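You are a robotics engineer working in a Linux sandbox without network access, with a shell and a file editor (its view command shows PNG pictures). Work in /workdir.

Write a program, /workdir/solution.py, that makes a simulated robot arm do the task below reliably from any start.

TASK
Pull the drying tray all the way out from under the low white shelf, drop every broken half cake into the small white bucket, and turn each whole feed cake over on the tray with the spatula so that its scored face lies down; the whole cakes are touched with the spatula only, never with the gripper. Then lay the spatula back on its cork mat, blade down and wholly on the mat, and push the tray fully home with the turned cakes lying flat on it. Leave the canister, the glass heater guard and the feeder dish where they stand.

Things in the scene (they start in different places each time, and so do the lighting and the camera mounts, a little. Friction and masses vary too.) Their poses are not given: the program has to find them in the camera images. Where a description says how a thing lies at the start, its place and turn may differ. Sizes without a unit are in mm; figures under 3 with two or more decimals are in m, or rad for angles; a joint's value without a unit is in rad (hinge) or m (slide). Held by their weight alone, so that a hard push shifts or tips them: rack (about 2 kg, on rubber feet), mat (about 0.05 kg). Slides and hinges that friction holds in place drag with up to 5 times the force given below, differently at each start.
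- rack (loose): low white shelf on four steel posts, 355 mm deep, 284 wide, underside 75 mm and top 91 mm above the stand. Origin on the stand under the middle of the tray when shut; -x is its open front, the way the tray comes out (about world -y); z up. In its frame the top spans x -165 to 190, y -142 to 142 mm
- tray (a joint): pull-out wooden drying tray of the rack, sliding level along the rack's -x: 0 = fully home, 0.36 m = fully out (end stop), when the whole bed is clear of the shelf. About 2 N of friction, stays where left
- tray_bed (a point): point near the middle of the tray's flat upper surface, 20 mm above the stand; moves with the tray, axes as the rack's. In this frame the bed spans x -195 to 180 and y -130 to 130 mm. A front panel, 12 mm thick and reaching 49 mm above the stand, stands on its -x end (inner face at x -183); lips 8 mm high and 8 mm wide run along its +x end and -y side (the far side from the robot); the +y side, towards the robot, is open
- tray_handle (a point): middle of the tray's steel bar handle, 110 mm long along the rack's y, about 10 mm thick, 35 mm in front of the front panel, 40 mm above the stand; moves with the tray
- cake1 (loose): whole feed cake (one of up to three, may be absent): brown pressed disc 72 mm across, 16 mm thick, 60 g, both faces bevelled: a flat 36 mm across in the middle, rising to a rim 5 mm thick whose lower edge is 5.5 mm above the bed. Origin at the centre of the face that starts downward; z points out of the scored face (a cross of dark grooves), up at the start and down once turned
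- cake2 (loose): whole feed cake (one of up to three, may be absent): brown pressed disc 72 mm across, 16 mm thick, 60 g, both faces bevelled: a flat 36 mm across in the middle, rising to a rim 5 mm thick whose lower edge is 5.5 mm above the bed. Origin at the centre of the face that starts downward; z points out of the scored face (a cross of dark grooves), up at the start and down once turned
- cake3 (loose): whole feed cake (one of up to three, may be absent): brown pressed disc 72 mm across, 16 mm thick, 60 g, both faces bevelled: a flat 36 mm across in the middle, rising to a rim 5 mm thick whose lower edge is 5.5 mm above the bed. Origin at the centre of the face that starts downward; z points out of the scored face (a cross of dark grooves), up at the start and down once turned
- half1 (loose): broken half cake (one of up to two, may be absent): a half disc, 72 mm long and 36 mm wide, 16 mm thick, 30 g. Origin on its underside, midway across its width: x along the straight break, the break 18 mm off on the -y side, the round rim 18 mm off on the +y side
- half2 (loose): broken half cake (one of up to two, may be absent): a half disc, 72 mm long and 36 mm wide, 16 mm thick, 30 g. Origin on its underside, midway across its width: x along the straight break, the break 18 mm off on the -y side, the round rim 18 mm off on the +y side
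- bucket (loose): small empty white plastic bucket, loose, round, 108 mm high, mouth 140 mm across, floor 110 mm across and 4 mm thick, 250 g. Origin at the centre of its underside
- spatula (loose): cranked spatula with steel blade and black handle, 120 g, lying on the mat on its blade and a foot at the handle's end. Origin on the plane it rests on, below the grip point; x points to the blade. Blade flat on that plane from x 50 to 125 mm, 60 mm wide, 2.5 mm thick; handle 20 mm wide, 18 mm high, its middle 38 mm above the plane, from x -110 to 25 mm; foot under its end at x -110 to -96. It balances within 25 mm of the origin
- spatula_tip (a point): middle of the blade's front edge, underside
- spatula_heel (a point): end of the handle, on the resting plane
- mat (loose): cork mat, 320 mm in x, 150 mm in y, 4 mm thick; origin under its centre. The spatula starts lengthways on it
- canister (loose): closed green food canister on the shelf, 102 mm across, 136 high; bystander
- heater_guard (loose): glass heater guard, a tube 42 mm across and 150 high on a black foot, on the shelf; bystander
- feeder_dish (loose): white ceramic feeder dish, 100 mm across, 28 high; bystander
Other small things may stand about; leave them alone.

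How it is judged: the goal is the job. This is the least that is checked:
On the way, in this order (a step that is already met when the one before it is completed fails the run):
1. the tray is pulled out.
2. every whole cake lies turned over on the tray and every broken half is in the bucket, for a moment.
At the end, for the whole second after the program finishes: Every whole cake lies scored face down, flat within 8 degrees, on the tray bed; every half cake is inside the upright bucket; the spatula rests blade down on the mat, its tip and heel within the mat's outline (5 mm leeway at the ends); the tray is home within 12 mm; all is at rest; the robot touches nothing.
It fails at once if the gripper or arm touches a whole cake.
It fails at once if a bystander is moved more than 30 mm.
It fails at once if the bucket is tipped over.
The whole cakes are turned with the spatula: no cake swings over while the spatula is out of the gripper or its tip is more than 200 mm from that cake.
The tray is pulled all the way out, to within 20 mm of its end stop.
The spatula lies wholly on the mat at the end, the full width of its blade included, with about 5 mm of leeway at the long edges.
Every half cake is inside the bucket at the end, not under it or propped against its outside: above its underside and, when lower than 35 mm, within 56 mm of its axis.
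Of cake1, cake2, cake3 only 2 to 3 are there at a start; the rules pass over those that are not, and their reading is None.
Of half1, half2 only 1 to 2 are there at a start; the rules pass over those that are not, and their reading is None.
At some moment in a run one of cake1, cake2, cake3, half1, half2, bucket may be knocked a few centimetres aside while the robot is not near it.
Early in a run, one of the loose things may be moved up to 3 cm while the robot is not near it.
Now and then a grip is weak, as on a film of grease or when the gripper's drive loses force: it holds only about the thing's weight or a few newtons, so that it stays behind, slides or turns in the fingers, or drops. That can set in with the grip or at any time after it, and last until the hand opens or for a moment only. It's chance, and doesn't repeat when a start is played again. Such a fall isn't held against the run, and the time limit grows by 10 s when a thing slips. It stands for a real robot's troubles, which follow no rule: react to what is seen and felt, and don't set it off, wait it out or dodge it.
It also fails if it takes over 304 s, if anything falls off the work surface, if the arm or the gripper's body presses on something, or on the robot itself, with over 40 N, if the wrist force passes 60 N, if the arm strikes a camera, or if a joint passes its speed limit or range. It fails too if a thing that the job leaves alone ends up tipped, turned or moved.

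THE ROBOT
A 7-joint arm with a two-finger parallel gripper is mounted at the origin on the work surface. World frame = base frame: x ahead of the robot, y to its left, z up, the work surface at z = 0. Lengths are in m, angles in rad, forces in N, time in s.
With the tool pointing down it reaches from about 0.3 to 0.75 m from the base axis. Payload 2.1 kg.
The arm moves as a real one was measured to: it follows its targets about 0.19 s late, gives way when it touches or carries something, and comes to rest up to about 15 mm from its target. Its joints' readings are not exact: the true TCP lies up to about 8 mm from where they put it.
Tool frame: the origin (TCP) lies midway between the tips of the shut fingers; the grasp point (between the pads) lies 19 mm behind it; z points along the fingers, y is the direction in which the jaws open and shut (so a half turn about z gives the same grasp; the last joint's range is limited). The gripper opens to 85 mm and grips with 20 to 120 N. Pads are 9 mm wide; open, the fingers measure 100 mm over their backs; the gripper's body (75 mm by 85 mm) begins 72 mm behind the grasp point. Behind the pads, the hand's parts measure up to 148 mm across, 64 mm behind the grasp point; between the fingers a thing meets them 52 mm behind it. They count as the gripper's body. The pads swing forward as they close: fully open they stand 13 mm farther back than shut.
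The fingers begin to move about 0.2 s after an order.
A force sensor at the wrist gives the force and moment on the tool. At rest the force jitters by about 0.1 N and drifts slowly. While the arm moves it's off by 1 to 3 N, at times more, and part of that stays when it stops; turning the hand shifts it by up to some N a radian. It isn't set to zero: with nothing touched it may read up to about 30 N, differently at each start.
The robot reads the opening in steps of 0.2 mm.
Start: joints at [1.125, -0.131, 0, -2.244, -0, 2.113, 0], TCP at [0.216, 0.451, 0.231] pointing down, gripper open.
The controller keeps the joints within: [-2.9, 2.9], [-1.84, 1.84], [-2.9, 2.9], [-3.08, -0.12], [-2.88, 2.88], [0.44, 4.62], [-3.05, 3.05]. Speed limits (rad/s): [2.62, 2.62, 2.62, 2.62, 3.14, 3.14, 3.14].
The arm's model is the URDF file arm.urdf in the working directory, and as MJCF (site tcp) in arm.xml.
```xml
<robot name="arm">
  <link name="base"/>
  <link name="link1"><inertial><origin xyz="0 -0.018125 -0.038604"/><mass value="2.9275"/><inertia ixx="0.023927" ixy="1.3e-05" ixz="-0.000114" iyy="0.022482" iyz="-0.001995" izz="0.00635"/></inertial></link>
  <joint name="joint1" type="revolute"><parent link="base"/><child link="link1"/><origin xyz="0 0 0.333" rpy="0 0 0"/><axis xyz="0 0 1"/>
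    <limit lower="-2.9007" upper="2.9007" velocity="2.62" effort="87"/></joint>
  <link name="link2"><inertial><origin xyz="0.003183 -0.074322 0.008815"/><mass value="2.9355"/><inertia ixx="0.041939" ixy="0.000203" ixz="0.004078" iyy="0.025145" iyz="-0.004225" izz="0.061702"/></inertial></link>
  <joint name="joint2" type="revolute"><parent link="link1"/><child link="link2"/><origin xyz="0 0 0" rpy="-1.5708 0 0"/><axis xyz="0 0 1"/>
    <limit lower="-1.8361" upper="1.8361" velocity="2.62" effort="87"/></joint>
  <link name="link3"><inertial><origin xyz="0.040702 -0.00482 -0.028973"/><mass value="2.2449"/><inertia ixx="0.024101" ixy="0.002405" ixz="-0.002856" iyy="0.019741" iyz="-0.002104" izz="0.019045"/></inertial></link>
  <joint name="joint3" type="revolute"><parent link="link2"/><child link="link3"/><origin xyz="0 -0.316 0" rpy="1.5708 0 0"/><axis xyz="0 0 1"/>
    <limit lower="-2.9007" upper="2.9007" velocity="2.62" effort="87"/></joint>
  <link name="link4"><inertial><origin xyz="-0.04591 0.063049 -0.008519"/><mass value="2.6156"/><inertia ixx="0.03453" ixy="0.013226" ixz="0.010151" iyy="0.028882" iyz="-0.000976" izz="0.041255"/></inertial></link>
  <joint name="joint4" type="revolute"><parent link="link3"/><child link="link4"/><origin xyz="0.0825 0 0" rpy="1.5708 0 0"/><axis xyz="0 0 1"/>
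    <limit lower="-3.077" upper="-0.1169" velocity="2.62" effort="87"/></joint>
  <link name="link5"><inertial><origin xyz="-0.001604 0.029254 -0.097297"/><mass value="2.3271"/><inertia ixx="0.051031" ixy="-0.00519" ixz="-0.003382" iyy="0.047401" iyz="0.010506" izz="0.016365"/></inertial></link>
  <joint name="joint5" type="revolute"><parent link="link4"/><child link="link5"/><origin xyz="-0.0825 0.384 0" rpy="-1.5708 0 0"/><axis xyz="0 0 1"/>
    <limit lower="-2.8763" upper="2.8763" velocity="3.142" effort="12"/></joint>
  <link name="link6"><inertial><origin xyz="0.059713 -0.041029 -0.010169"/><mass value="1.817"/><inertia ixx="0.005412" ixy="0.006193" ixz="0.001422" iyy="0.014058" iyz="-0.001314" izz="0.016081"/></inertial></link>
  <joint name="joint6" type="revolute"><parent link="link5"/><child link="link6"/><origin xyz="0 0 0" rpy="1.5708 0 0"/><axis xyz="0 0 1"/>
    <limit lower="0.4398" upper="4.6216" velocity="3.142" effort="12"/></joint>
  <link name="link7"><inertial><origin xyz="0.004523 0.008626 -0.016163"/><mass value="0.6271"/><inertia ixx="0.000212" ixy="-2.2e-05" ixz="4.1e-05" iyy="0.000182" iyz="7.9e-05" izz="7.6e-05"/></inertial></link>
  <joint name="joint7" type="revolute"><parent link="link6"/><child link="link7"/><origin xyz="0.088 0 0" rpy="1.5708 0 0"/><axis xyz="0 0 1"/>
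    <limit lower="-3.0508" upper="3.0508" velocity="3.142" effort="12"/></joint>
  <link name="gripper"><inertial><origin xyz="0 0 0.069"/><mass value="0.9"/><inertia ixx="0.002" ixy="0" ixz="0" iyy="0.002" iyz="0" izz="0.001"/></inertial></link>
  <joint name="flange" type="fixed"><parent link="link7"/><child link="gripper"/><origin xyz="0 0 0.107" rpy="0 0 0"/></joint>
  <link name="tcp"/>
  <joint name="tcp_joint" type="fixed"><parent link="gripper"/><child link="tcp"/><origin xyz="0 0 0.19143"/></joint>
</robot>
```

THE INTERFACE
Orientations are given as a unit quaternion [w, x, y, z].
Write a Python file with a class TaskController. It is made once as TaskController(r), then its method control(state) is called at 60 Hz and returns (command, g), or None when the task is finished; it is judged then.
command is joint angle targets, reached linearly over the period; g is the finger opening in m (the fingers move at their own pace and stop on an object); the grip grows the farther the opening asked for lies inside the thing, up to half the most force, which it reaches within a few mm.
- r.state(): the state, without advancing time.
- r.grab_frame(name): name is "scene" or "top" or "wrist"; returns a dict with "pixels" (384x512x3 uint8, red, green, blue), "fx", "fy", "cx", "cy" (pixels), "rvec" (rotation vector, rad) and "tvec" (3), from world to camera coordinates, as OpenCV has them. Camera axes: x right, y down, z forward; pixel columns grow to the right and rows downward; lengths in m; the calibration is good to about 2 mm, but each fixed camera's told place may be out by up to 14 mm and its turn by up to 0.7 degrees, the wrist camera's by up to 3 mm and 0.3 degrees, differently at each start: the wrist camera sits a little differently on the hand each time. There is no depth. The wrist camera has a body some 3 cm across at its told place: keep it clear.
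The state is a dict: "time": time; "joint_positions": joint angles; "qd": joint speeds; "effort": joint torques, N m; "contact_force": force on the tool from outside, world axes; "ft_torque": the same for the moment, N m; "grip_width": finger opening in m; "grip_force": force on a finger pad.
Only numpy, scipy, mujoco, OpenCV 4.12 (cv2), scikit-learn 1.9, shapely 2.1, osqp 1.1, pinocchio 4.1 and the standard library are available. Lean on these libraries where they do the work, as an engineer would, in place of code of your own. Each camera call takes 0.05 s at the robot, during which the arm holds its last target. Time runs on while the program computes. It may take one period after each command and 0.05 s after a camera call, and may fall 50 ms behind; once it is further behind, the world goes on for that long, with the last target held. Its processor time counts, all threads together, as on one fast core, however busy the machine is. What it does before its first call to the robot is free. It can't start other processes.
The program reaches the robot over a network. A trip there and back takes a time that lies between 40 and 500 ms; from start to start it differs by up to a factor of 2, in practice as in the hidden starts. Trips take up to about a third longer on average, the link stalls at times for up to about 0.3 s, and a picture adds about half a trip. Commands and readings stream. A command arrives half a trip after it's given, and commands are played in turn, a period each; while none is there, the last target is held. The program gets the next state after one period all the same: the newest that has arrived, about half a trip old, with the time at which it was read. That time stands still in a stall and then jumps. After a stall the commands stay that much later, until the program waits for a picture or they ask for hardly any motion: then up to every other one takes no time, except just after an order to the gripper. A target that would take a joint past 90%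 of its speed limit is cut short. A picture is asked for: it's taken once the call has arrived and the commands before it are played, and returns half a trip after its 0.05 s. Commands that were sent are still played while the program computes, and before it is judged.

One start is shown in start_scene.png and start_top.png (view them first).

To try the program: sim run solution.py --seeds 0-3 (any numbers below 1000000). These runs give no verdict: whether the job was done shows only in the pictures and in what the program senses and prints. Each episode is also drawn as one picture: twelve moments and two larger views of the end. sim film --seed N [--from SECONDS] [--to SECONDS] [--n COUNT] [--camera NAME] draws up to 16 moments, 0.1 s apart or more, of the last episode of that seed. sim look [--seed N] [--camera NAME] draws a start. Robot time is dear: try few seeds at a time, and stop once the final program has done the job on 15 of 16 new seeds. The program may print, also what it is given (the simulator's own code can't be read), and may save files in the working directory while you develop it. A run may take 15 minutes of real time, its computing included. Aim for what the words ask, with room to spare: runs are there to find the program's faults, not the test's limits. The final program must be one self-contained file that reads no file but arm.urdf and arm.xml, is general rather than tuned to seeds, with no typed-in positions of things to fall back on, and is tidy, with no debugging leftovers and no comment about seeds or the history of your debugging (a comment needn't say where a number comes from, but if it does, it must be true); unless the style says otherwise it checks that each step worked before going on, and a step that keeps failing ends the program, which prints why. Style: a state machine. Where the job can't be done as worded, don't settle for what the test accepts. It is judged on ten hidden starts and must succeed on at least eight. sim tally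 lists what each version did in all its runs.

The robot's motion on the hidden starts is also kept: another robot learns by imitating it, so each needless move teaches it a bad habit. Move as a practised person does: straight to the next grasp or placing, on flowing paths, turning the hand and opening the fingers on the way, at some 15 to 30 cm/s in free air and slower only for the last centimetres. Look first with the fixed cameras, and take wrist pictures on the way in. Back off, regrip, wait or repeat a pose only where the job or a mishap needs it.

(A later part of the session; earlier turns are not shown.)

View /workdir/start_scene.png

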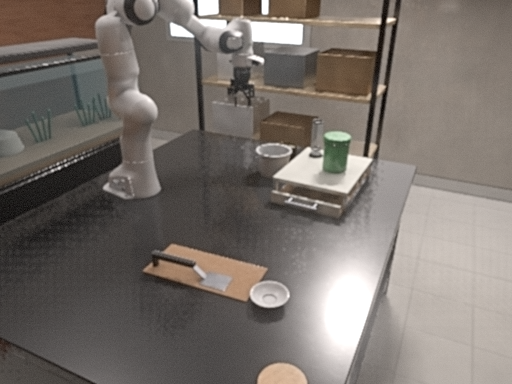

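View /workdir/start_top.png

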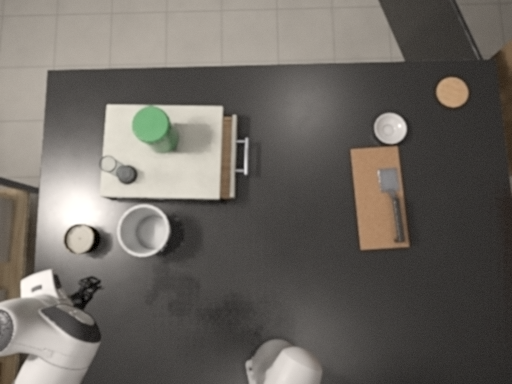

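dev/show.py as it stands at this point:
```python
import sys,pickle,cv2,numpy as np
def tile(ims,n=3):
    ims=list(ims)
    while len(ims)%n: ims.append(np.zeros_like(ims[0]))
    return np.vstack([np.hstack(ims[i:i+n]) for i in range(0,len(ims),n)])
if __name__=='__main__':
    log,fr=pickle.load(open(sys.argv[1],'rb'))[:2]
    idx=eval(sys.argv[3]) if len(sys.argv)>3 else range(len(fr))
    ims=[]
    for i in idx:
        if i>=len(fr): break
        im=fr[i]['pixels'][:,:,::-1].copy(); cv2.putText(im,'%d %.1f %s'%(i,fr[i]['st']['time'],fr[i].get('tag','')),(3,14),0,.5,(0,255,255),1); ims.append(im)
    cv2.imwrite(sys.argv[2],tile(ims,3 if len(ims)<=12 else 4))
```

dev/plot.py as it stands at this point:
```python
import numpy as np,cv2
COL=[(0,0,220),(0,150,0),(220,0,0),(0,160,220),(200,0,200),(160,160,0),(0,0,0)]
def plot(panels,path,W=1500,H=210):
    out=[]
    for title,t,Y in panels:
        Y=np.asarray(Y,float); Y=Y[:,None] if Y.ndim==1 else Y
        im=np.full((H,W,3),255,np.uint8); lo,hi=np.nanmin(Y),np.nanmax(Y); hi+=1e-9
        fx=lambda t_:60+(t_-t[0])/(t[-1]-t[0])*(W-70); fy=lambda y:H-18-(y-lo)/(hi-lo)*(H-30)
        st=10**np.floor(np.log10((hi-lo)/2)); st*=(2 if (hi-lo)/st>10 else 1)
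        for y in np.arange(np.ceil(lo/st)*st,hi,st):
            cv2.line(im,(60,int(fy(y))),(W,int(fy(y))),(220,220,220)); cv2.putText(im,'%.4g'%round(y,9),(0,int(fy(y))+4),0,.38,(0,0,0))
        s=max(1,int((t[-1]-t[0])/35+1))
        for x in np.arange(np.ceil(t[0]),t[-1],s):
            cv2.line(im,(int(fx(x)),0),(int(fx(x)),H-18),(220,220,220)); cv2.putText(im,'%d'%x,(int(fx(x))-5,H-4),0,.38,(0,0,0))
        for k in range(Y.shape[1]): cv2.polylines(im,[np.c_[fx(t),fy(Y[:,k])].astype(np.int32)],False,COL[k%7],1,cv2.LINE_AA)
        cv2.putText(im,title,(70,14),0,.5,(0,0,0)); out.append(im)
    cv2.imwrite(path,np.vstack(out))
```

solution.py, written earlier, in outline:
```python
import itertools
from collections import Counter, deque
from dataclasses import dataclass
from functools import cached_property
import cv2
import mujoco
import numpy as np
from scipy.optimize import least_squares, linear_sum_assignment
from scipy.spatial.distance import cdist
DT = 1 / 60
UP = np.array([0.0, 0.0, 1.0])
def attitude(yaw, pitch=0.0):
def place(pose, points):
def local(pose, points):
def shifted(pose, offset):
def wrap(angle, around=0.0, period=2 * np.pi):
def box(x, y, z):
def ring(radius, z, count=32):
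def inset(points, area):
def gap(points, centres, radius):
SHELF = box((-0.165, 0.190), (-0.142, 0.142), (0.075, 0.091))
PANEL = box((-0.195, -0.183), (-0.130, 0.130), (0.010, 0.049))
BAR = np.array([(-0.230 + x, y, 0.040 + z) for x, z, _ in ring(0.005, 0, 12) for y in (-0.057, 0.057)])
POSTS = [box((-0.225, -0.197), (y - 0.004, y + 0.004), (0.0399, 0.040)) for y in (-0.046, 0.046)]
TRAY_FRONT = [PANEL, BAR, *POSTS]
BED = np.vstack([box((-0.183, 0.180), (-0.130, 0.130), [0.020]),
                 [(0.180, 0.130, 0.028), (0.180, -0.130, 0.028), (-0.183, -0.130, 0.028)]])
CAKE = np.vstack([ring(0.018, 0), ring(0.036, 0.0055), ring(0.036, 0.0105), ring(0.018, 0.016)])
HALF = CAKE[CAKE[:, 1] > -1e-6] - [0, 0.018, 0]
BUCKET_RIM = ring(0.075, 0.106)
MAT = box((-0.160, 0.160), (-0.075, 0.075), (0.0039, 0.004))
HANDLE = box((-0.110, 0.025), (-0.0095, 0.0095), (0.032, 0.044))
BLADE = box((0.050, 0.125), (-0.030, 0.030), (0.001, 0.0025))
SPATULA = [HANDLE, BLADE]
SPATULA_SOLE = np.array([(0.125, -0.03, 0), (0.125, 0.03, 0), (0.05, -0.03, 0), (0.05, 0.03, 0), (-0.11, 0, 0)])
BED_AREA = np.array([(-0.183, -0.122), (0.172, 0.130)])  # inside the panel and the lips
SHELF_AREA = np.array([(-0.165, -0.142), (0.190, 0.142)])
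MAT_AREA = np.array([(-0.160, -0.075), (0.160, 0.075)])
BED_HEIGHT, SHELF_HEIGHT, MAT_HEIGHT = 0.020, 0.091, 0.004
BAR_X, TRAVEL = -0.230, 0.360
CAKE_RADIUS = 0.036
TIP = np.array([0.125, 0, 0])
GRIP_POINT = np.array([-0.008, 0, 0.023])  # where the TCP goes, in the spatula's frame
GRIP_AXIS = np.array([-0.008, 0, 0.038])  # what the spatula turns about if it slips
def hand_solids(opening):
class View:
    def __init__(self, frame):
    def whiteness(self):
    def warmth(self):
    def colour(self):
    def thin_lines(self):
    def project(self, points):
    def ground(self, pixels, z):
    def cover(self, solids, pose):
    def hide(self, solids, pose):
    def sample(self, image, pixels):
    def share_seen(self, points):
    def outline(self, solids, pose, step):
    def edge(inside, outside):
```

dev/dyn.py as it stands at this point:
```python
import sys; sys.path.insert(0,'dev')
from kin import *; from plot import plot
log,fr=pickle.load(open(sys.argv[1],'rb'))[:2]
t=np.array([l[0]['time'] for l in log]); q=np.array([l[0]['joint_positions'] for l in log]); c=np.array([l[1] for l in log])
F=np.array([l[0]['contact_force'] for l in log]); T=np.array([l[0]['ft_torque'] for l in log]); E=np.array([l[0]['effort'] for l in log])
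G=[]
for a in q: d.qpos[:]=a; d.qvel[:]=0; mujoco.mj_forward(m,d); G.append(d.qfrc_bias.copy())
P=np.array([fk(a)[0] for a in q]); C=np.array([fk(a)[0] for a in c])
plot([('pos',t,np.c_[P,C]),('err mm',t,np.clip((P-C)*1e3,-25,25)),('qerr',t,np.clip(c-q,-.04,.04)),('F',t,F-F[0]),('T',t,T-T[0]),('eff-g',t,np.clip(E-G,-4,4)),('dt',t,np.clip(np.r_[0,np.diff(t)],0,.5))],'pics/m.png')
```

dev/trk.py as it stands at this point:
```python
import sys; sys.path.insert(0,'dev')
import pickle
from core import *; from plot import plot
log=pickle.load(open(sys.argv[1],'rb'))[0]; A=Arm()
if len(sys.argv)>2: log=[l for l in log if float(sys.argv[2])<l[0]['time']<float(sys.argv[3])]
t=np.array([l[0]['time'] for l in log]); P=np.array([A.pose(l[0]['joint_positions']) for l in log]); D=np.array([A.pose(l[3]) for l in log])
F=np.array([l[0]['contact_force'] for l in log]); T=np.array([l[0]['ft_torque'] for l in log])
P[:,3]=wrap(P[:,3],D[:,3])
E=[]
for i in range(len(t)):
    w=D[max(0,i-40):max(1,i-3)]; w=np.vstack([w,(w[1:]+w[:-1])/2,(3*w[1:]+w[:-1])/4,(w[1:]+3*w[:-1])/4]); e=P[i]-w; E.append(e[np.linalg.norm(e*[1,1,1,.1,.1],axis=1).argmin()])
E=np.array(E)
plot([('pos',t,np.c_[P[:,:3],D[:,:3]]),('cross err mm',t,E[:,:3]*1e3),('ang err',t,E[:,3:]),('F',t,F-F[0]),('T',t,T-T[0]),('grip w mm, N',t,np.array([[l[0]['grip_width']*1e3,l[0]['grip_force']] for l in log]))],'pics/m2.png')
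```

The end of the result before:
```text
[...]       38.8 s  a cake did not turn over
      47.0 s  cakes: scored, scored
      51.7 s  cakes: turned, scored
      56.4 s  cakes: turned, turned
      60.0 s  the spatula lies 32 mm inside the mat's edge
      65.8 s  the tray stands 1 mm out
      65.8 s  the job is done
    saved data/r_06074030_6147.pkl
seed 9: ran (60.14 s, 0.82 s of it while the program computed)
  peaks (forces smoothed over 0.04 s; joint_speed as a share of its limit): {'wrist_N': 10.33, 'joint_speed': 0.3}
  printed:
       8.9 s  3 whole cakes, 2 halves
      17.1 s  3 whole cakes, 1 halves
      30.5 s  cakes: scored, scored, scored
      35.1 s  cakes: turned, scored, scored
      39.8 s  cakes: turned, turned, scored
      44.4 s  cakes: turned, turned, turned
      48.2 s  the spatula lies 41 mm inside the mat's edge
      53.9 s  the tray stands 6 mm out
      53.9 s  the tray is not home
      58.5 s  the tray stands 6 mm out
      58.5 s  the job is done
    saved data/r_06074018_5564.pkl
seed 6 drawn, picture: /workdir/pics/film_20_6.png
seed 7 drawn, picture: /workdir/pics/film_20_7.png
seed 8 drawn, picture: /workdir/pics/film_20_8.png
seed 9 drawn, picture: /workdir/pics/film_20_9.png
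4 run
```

```bash
cd /workdir; cat > dev/show.py <<'E'
import sys,pickle,cv2,numpy as np,glob
sys.path.insert(0,'/workdir')
import solution as S
def tile(ims,n=3):
    ims=list(ims)
    while len(ims)%n: ims.append(np.zeros_like(ims[0]))
    return np.vstack([np.hstack(ims[i:i+n]) for i in range(0,len(ims),n)])
def draw(f,i='',fits=True):
    im=f['pixels'][:,:,::-1].copy(); v=S.View(f); y=28
    for name,solids,p0,p,sh in (f.get('fits',[]) if fits else []):
        P,_=v.outline(solids,p,5)
        for u in v.project(S.place(p,P)): cv2.circle(im,tuple(np.round(u).astype(int)),0,(0,0,255) if sh>.55 else (255,0,0),-1)
        cv2.putText(im,'%s %.2f'%(name,sh),(3,y),0,.4,(0,255,0),1); y+=12
    cv2.putText(im,'%s %.1f %s'%(i,f['st']['time'],f.get('tag','')),(3,14),0,.5,(0,255,255),1); return im
def load(k): return pickle.load(open(sorted(glob.glob('/workdir/data/r_*%s*'%k))[-1],'rb'))
if __name__=='__main__':
    ims=[]
    for a in sys.argv[1:]:
        k,_,idx=a.partition(':'); fr=load(k)[1]
        ims+=[draw(fr[i],i) for i in (eval(idx) if idx else range(len(fr))) if i<len(fr)]
    cv2.imwrite('pics/m.png',tile(ims,3 if len(ims)<=9 else 4))
E
cat > dev/touch.py <<'E'
import sys; sys.path.insert(0,'dev')
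from show import *; from plot import plot
A=S.Arm(); panels=[]
for k in sys.argv[1:]:
    log,fr=load(k)[:2]; T=[];Z=[];M=[]
    ins=[f for f in fr if f['tag']=='inspect']
    for a,b in zip(ins,ins[1:]):
        L=log[a['n']:b['n']]
        if L[0][4] not in('flip',): continue
        tray=[x for x in a['fits'] if x[0]=='see_bed'][0][3]
        H=np.array([A.pose(l[0]['joint_positions']) for l in L]); tip=np.array([S.place(h,S.TIP-S.GRIP_POINT) for h in H]); z=tip[:,2]-tray[2]-.02
        ok=(z<.03)&(abs(H[:,4]-S.FLIP_PITCH)<.03); tq=np.array([l[0]['ft_torque'][1] for l in L])[ok]
        print(k,round(a['st']['time'],1),'lane x %.3f'%S.local(tray,tip[z.argmin()])[0],'minz %.1f'%(z.min()*1e3),'bump %.2f'%(tq.max()-np.median(tq[:12])),'z at contact',(z[ok][tq-np.median(tq[:12])>.1][:1]*1e3).round(1),'trayz %.1f'%(tray[2]*1e3))
        Z+=list(z[ok]*1e3); M+=list((tq-np.median(tq[:12]))*100)
    if Z: panels.append((k,np.arange(len(Z))/60,np.c_[Z,M]))
plot(panels,'pics/m2.png',H=260 if len(panels)<6 else 120)
E
python dev/show.py 5542:[3] "3283:range(7,16)" "5564:[-3,-2]"; python dev/touch.py 3283 6147 5564
```

View /workdir/pics/m.png

View /workdir/pics/m2.png

```text
3283 23.7 lane x 0.089 minz -2.0 bump 0.04 z at contact [] trayz 5.4
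3283 28.3 lane x -0.003 minz -0.0 bump 0.48 z at contact [10.2] trayz 5.3
3283 40.4 lane x -0.030 minz -1.8 bump 0.09 z at contact [] trayz 5.4
3283 52.5 lane x -0.020 minz -1.8 bump 0.05 z at contact [] trayz 5.4
3283 64.6 lane x -0.017 minz -1.8 bump 0.07 z at contact [] trayz 5.4
3283 76.5 lane x -0.001 minz -2.5 bump 0.05 z at contact [] trayz 5.4
3283 81.0 lane x -0.081 minz -2.0 bump 0.03 z at contact [] trayz 5.4
6147 34.1 lane x 0.097 minz -1.6 bump 0.06 z at contact [] trayz 5.2
6147 47.0 lane x 0.097 minz -2.1 bump 0.04 z at contact [] trayz 5.2
6147 51.7 lane x -0.086 minz -2.0 bump 0.05 z at contact [] trayz 5.2
5564 30.5 lane x 0.104 minz -1.6 bump 0.09 z at contact [] trayz 4.4
5564 35.1 lane x 0.005 minz -1.4 bump 0.00 z at contact [] trayz 4.5
5564 39.8 lane x -0.080 minz -1.3 bump 0.11 z at contact [-1.1] trayz 4.5
```

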